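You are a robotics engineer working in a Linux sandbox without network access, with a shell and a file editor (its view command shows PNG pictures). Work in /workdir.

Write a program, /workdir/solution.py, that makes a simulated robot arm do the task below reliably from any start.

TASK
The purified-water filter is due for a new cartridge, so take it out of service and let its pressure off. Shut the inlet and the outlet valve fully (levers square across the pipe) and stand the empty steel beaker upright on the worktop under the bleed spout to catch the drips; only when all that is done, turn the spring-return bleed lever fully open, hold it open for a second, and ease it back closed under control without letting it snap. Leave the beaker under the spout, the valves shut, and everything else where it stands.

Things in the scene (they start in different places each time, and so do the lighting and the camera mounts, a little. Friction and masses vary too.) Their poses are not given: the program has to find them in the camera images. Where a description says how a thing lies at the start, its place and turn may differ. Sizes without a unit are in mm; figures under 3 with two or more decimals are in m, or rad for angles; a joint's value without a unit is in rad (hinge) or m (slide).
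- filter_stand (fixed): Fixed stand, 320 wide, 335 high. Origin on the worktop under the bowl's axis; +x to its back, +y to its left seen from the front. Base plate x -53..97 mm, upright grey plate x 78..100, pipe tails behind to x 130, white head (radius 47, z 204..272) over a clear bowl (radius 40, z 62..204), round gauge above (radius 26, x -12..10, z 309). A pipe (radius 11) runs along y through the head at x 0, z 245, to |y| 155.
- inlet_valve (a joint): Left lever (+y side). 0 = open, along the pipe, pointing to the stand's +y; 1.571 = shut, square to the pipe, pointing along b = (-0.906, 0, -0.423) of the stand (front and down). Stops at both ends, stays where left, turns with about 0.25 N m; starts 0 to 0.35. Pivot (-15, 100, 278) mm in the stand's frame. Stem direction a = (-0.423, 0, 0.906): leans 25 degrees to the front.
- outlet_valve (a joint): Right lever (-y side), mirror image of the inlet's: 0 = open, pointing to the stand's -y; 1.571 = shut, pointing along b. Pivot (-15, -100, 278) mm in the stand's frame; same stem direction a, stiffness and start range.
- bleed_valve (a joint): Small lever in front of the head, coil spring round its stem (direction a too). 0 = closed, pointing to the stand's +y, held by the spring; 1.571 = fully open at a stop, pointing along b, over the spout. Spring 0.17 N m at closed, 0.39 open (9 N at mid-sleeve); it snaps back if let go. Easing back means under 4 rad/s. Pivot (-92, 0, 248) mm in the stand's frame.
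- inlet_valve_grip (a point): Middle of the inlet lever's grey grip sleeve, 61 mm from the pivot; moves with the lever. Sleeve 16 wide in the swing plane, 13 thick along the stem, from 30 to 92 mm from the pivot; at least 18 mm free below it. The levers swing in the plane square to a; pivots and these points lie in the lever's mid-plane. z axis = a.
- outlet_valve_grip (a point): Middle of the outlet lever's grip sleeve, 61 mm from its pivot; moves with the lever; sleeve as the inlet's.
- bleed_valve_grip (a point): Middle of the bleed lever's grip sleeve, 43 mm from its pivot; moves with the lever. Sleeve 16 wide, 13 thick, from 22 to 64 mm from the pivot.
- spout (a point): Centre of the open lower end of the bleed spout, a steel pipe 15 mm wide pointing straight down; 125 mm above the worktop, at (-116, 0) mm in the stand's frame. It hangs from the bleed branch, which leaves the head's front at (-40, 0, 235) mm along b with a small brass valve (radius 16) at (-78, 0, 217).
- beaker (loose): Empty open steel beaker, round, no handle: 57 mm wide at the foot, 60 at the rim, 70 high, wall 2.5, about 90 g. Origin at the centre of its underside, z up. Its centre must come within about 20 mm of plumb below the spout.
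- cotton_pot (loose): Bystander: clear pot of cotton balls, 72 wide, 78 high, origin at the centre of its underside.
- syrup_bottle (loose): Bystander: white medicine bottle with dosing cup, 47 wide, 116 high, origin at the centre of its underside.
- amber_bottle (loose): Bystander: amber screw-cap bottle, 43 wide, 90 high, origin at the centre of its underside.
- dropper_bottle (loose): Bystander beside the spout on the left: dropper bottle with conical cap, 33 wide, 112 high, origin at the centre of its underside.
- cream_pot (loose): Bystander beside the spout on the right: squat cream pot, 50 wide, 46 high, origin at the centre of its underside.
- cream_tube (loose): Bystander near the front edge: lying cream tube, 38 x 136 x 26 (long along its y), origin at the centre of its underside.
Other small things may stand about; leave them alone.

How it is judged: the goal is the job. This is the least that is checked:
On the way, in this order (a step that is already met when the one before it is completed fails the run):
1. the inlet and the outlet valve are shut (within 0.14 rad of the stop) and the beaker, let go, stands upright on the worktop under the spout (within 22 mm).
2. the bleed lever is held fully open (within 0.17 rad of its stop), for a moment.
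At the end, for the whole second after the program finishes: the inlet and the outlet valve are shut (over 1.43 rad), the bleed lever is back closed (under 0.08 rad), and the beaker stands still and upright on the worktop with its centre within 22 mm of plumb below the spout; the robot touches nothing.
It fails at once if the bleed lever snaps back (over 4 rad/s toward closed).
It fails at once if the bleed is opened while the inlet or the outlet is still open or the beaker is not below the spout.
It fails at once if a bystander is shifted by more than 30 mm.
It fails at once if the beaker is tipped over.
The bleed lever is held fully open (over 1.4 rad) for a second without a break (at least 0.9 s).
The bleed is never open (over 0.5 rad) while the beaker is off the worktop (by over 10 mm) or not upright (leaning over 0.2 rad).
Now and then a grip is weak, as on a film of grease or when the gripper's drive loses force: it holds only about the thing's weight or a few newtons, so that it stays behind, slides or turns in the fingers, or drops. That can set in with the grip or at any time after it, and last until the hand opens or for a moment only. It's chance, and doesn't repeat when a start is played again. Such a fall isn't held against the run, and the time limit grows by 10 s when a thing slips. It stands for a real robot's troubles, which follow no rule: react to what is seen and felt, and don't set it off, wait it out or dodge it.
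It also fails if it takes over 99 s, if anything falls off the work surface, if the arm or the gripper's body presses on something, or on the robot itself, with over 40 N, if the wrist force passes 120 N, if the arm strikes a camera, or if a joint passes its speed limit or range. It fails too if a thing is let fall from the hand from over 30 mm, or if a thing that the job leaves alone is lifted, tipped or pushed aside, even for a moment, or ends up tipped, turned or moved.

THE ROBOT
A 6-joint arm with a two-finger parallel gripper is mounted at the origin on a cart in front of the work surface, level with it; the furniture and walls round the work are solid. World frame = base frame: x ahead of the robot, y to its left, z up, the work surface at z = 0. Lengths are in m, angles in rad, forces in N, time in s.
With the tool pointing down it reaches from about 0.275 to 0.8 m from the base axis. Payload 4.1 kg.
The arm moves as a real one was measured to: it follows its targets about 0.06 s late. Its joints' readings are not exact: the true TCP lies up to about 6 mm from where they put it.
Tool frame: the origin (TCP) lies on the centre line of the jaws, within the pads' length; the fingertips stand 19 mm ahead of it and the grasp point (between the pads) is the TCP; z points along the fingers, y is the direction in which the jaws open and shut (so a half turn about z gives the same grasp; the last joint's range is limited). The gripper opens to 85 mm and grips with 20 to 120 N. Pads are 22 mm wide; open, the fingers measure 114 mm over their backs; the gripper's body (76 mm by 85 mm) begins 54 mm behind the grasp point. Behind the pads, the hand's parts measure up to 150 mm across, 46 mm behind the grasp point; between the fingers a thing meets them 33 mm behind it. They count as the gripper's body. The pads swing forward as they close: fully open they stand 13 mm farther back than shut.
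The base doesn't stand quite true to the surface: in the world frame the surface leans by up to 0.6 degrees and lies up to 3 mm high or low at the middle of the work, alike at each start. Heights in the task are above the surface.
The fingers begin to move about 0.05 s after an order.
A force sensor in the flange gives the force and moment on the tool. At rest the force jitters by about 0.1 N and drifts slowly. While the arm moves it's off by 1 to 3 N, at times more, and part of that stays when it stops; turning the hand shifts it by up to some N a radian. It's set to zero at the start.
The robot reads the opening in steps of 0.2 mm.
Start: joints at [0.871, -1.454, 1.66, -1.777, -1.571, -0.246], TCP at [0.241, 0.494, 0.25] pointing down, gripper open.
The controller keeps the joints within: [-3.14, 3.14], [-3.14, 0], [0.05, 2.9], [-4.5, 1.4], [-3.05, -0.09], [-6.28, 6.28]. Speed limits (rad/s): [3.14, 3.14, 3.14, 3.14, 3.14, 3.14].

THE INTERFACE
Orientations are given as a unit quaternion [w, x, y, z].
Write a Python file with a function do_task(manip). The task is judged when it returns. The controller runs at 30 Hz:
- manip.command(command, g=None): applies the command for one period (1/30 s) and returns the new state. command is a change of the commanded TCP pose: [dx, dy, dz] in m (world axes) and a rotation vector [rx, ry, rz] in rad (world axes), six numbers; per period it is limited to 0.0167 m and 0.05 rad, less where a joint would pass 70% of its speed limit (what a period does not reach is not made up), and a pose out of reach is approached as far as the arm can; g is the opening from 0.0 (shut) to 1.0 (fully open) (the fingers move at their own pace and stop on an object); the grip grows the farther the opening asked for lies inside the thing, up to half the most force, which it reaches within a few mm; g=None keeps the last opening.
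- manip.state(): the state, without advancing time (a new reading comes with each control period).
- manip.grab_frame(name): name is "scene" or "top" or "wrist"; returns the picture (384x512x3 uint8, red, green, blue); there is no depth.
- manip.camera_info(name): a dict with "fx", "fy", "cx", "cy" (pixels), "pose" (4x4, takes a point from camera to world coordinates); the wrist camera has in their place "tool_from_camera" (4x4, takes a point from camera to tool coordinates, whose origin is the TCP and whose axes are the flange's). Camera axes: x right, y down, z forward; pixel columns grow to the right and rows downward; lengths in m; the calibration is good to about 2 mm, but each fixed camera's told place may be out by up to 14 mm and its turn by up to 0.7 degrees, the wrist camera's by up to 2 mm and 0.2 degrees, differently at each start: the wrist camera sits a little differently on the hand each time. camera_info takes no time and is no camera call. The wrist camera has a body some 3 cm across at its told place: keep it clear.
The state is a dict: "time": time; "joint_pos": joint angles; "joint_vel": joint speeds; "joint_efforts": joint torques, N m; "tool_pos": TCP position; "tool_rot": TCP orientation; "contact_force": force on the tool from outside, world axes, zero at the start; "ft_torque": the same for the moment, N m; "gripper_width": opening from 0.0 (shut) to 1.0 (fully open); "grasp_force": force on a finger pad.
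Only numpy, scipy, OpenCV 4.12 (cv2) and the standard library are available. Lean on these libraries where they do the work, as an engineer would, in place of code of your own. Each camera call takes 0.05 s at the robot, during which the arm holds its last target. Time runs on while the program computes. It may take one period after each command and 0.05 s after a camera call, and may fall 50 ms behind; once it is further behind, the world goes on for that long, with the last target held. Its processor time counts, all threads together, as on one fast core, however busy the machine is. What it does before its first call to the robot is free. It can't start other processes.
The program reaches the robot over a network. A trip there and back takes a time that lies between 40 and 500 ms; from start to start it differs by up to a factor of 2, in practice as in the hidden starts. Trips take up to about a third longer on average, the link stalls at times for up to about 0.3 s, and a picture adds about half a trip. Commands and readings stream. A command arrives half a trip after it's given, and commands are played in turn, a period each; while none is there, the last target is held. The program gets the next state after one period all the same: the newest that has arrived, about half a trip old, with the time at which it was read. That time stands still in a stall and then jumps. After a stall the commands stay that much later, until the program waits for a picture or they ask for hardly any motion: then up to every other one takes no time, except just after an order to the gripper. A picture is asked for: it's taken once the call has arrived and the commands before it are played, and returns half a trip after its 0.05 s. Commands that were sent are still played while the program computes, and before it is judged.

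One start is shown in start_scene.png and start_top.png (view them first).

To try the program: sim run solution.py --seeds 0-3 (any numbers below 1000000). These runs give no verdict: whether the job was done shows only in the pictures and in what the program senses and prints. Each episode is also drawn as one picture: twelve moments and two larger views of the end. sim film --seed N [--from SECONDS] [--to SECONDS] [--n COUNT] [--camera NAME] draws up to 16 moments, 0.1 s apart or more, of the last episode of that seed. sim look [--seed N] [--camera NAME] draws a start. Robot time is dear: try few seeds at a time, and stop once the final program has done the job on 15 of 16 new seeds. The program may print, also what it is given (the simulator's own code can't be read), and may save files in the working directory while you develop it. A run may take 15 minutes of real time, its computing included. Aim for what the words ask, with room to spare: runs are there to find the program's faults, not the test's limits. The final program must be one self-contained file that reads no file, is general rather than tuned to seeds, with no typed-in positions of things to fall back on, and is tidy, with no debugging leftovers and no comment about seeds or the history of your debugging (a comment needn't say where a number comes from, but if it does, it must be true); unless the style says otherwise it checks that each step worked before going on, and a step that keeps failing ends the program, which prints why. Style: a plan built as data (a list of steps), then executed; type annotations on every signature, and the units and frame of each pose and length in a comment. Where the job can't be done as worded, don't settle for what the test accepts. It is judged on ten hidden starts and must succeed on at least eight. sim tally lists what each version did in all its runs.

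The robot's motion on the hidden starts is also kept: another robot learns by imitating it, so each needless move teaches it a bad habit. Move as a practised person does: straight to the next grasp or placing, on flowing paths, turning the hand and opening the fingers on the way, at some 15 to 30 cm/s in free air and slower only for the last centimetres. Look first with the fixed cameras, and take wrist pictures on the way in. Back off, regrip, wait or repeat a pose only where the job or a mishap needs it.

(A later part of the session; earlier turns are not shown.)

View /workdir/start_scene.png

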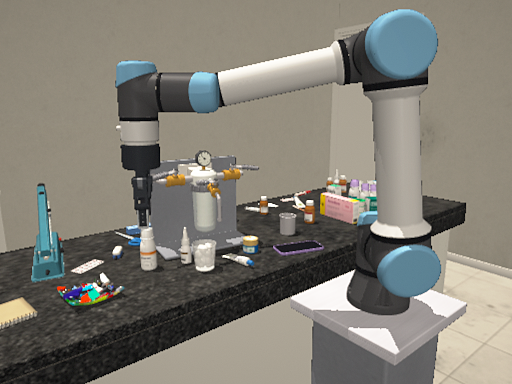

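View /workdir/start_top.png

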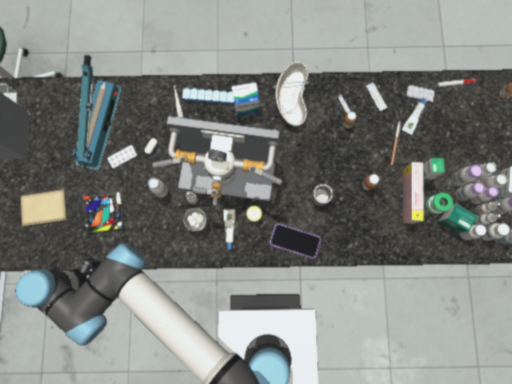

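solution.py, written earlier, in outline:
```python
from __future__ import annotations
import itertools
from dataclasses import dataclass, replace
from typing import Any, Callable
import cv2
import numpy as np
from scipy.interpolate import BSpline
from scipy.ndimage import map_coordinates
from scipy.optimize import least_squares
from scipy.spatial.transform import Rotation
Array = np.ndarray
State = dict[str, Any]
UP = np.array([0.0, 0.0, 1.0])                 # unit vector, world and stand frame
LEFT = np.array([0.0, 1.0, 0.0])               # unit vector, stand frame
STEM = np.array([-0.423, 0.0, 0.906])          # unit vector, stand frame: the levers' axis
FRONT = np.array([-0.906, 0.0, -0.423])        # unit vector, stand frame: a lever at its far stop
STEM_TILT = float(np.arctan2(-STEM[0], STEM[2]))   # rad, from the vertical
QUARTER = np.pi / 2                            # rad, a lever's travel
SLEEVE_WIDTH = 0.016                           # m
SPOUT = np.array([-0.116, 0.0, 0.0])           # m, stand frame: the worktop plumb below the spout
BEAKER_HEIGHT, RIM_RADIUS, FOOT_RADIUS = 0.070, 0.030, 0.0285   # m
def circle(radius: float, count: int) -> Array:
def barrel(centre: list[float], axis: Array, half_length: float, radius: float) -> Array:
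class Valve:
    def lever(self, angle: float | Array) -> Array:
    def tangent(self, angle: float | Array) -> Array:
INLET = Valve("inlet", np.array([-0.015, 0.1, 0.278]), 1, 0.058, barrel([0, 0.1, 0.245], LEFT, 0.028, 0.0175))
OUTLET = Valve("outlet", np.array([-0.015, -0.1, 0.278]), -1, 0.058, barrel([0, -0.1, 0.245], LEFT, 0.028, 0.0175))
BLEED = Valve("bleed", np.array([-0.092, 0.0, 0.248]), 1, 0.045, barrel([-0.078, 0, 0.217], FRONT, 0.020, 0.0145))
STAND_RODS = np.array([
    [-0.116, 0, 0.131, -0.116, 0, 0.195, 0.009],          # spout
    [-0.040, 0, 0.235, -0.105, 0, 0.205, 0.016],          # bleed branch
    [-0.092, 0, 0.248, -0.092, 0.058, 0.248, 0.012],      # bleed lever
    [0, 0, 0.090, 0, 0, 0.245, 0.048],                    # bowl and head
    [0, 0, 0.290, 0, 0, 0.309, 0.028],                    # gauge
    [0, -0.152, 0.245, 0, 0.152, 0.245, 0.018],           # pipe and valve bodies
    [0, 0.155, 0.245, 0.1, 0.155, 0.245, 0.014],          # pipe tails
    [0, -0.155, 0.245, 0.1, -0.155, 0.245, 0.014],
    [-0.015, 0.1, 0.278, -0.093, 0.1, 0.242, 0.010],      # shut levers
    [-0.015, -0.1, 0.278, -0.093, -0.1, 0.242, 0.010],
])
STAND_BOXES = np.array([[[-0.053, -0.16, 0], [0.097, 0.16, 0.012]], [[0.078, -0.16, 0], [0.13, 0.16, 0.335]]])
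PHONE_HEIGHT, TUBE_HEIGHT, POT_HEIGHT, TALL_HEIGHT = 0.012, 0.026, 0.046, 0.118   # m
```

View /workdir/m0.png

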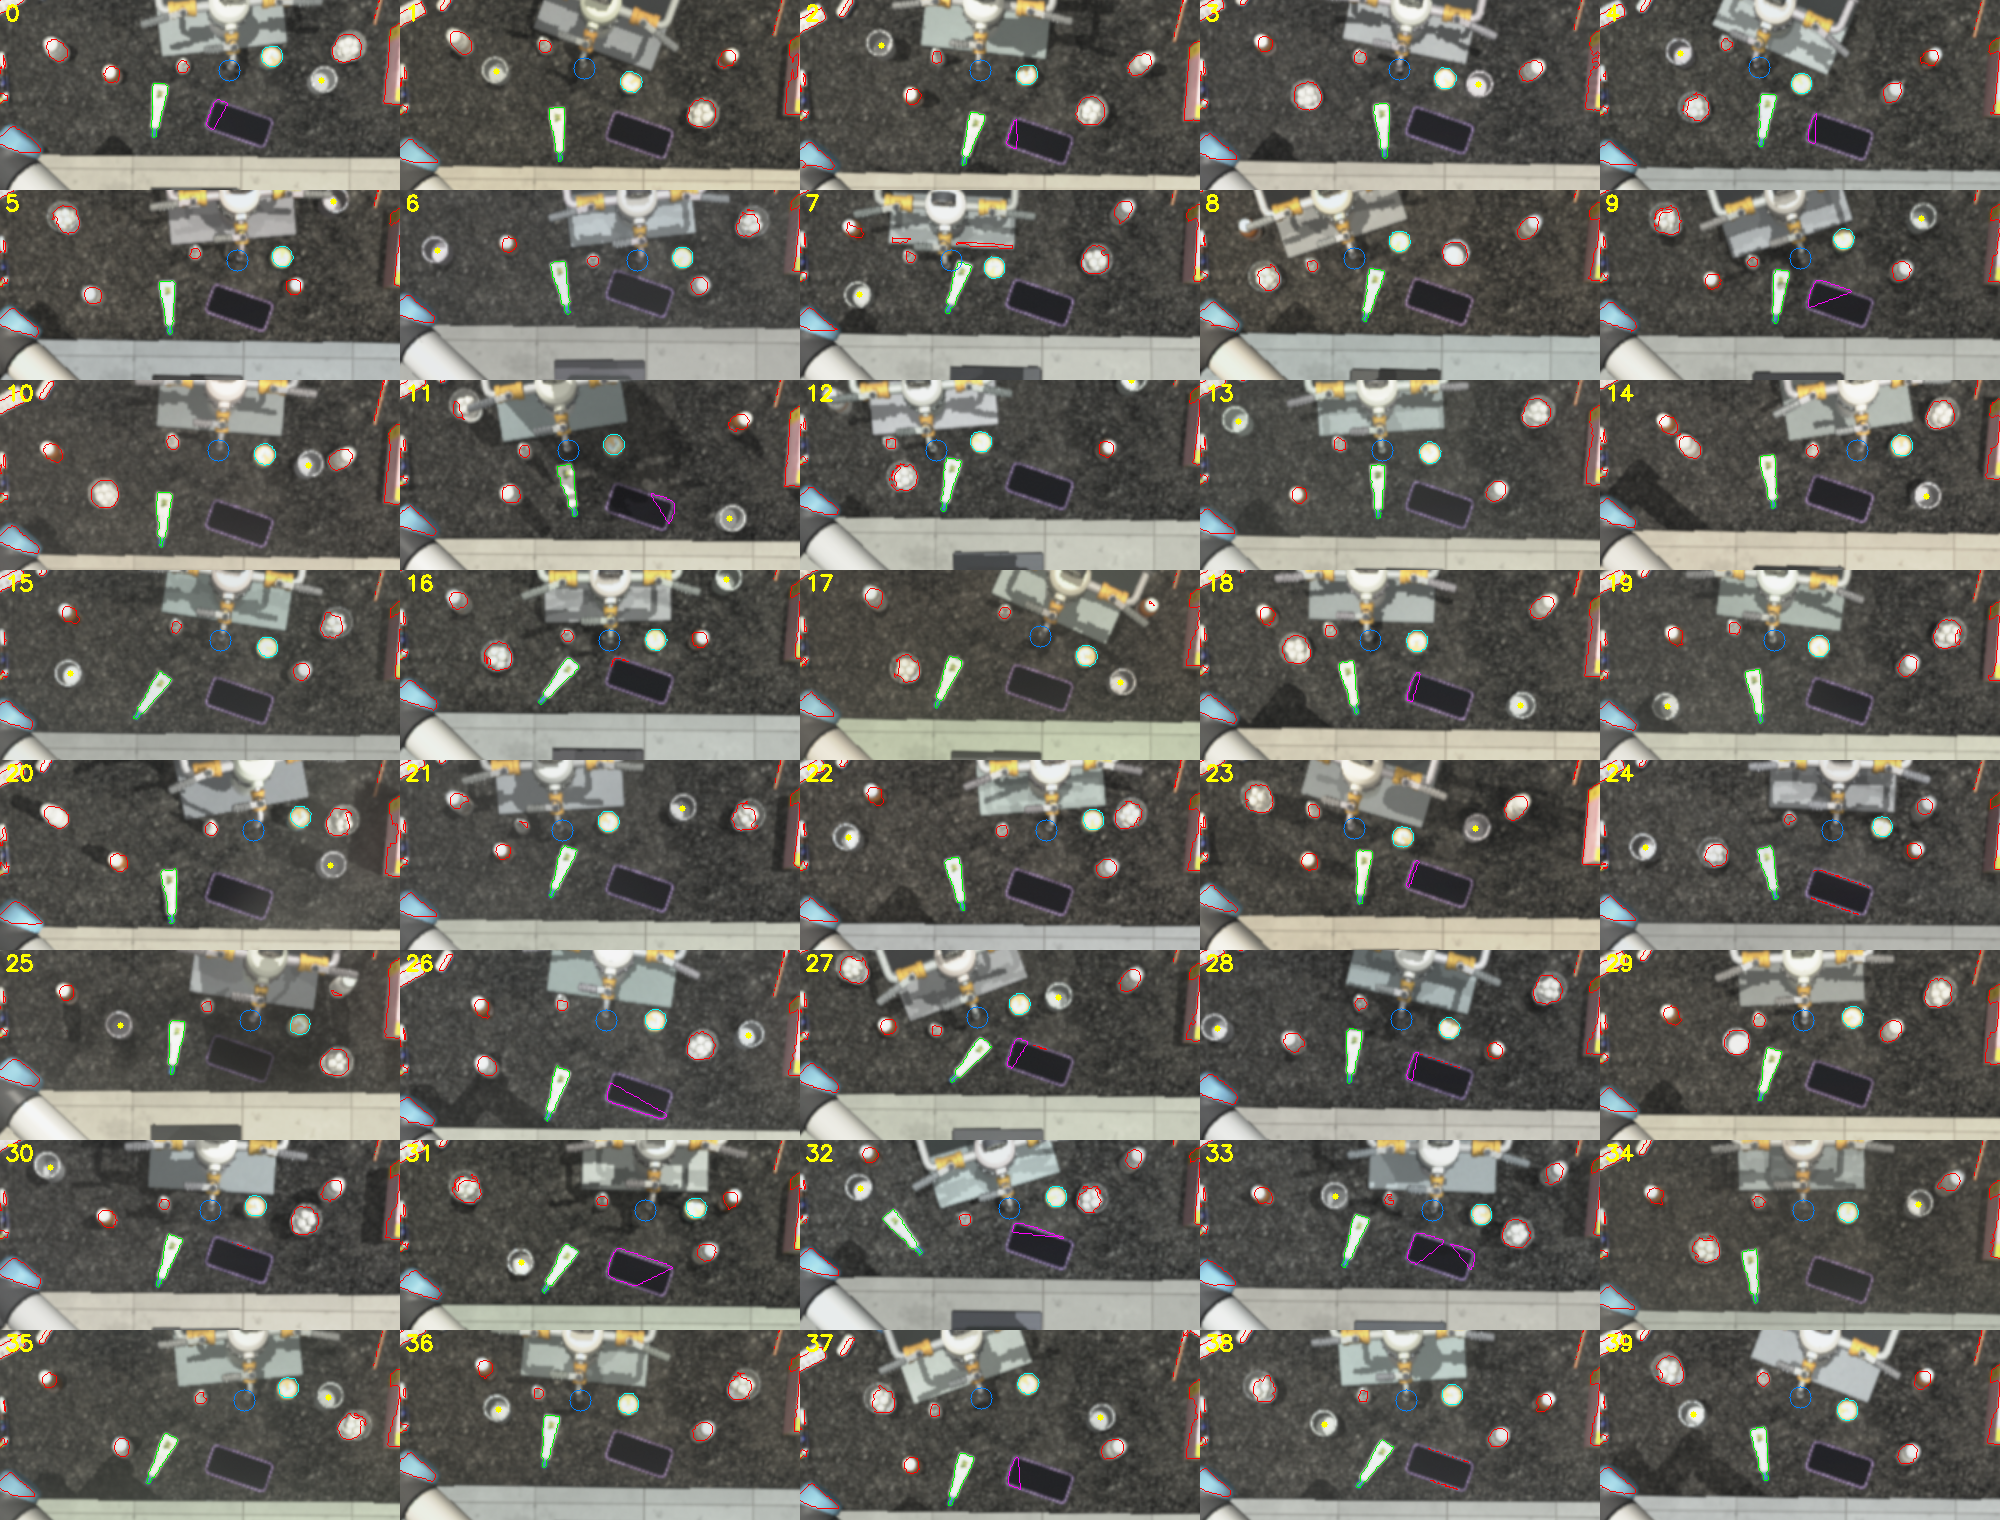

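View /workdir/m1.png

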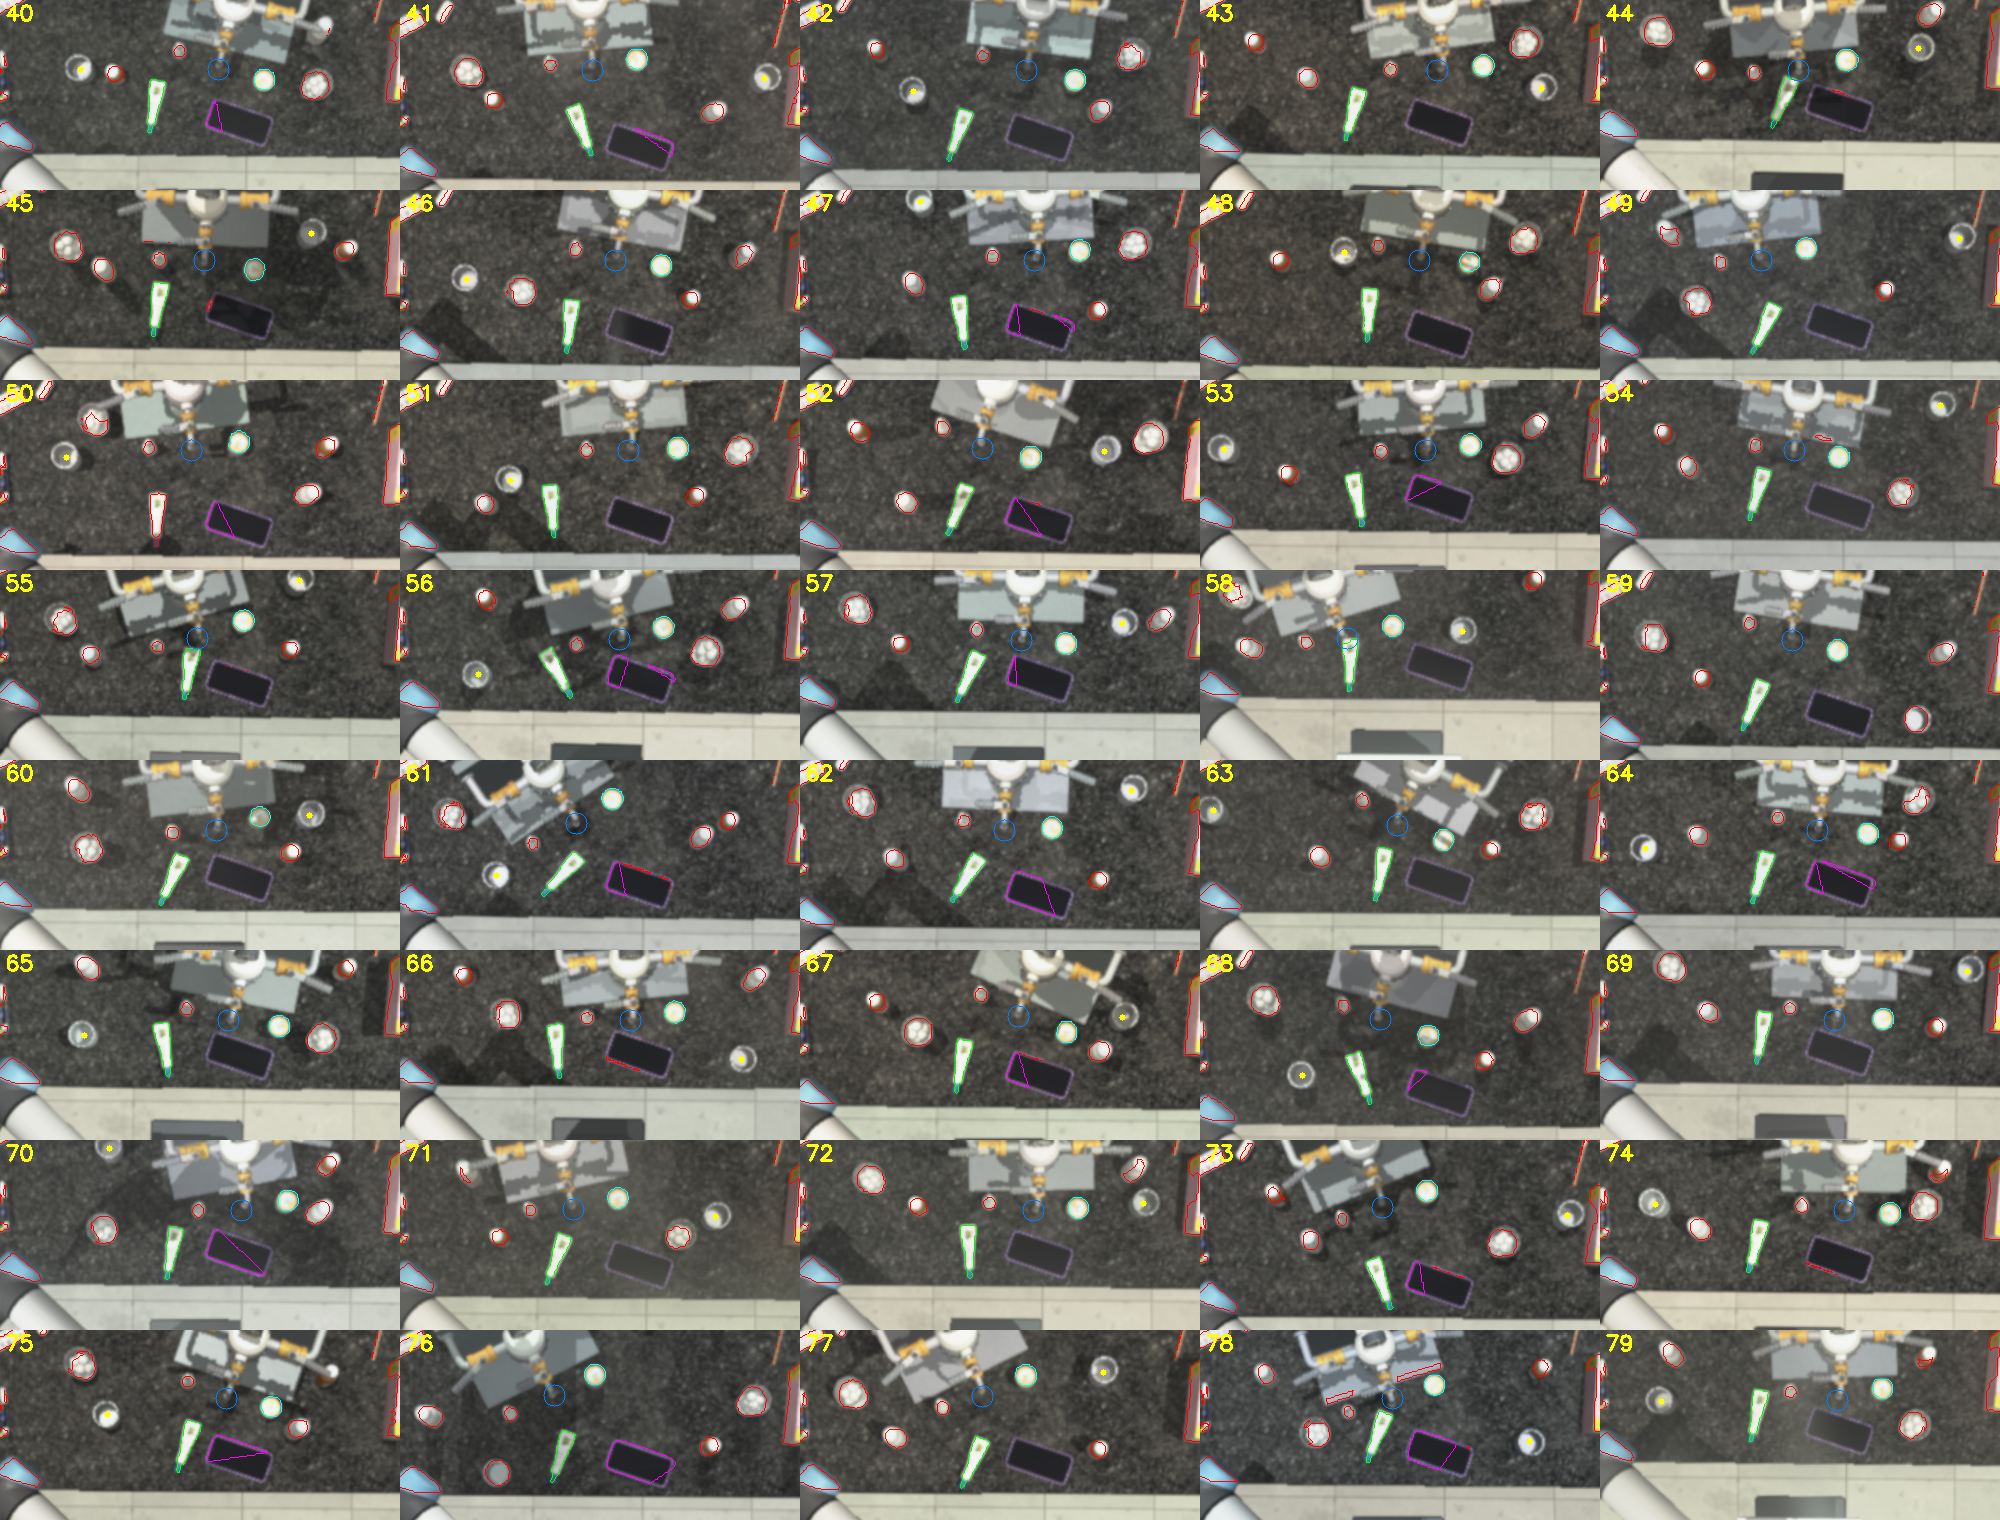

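```bash
cd /workdir; cat > t6.py <<'E'
import pickle,numpy as np,cv2
from solution import *
D=pickle.load(open('d/tops.pkl','rb'))
def V(im,i):return View(im,np.array([i['fx'],i['fy']]),np.array([i['cx'],i['cy']]),i['pose'])
ims=[]
for s,x,y in((8,255,63),(8,68,87),(29,136,92),(29,338,43),(59,316,149),(59,54,67),(76,96,142),(76,352,71),(61,95,115),(64,45,88),(5,333,10),(25,120,75)):
    v=V(*D[s]);st=find_stand(v);P=worktop_grid(st);p=P[200-y,440-x]
    G=grid(p+.07*UP,.06,.06,.0004)[::-1,::-1]
    r=np.dstack([v.sample(v.image[:,:,k].copy(),G) for k in(2,1,0)]);ims.append(r);print(s,p,find_beaker(v,st))
cv2.imwrite('m.png',np.vstack([np.hstack(ims[:6]),np.hstack(ims[6:])]))
E
python t6.py
```

View /workdir/m.png

```text
8 [ 0.49826231 -0.1375      0.        ] [ 0.48326231 -0.57        0.        ]
8 [0.43826231 0.33       0.        ] [ 0.48326231 -0.57        0.        ]
29 [0.48440582 0.16       0.        ] [ 0.48940582 -0.57        0.        ]
29 [ 0.60690582 -0.345       0.        ] [ 0.48940582 -0.57        0.        ]
59 [ 0.36500787 -0.29        0.        ] [ 0.48750787 -0.57        0.        ]
59 [0.57000787 0.365      0.        ] [ 0.48750787 -0.57        0.        ]
76 [0.3590032 0.26      0.       ] [ 0.4890032 -0.57       0.       ]
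76 [ 0.5365032 -0.38       0.       ] [ 0.4890032 -0.57       0.       ]
61 [0.40375133 0.2625     0.        ] [0.40375133 0.26       0.        ]
64 [0.46652491 0.3875     0.        ] [0.46652491 0.3875     0.        ]
5 [ 0.64614111 -0.3325      0.        ] [ 0.64364111 -0.3325      0.        ]
25 [0.46223917 0.2        0.        ] [0.46223917 0.2        0.        ]
```

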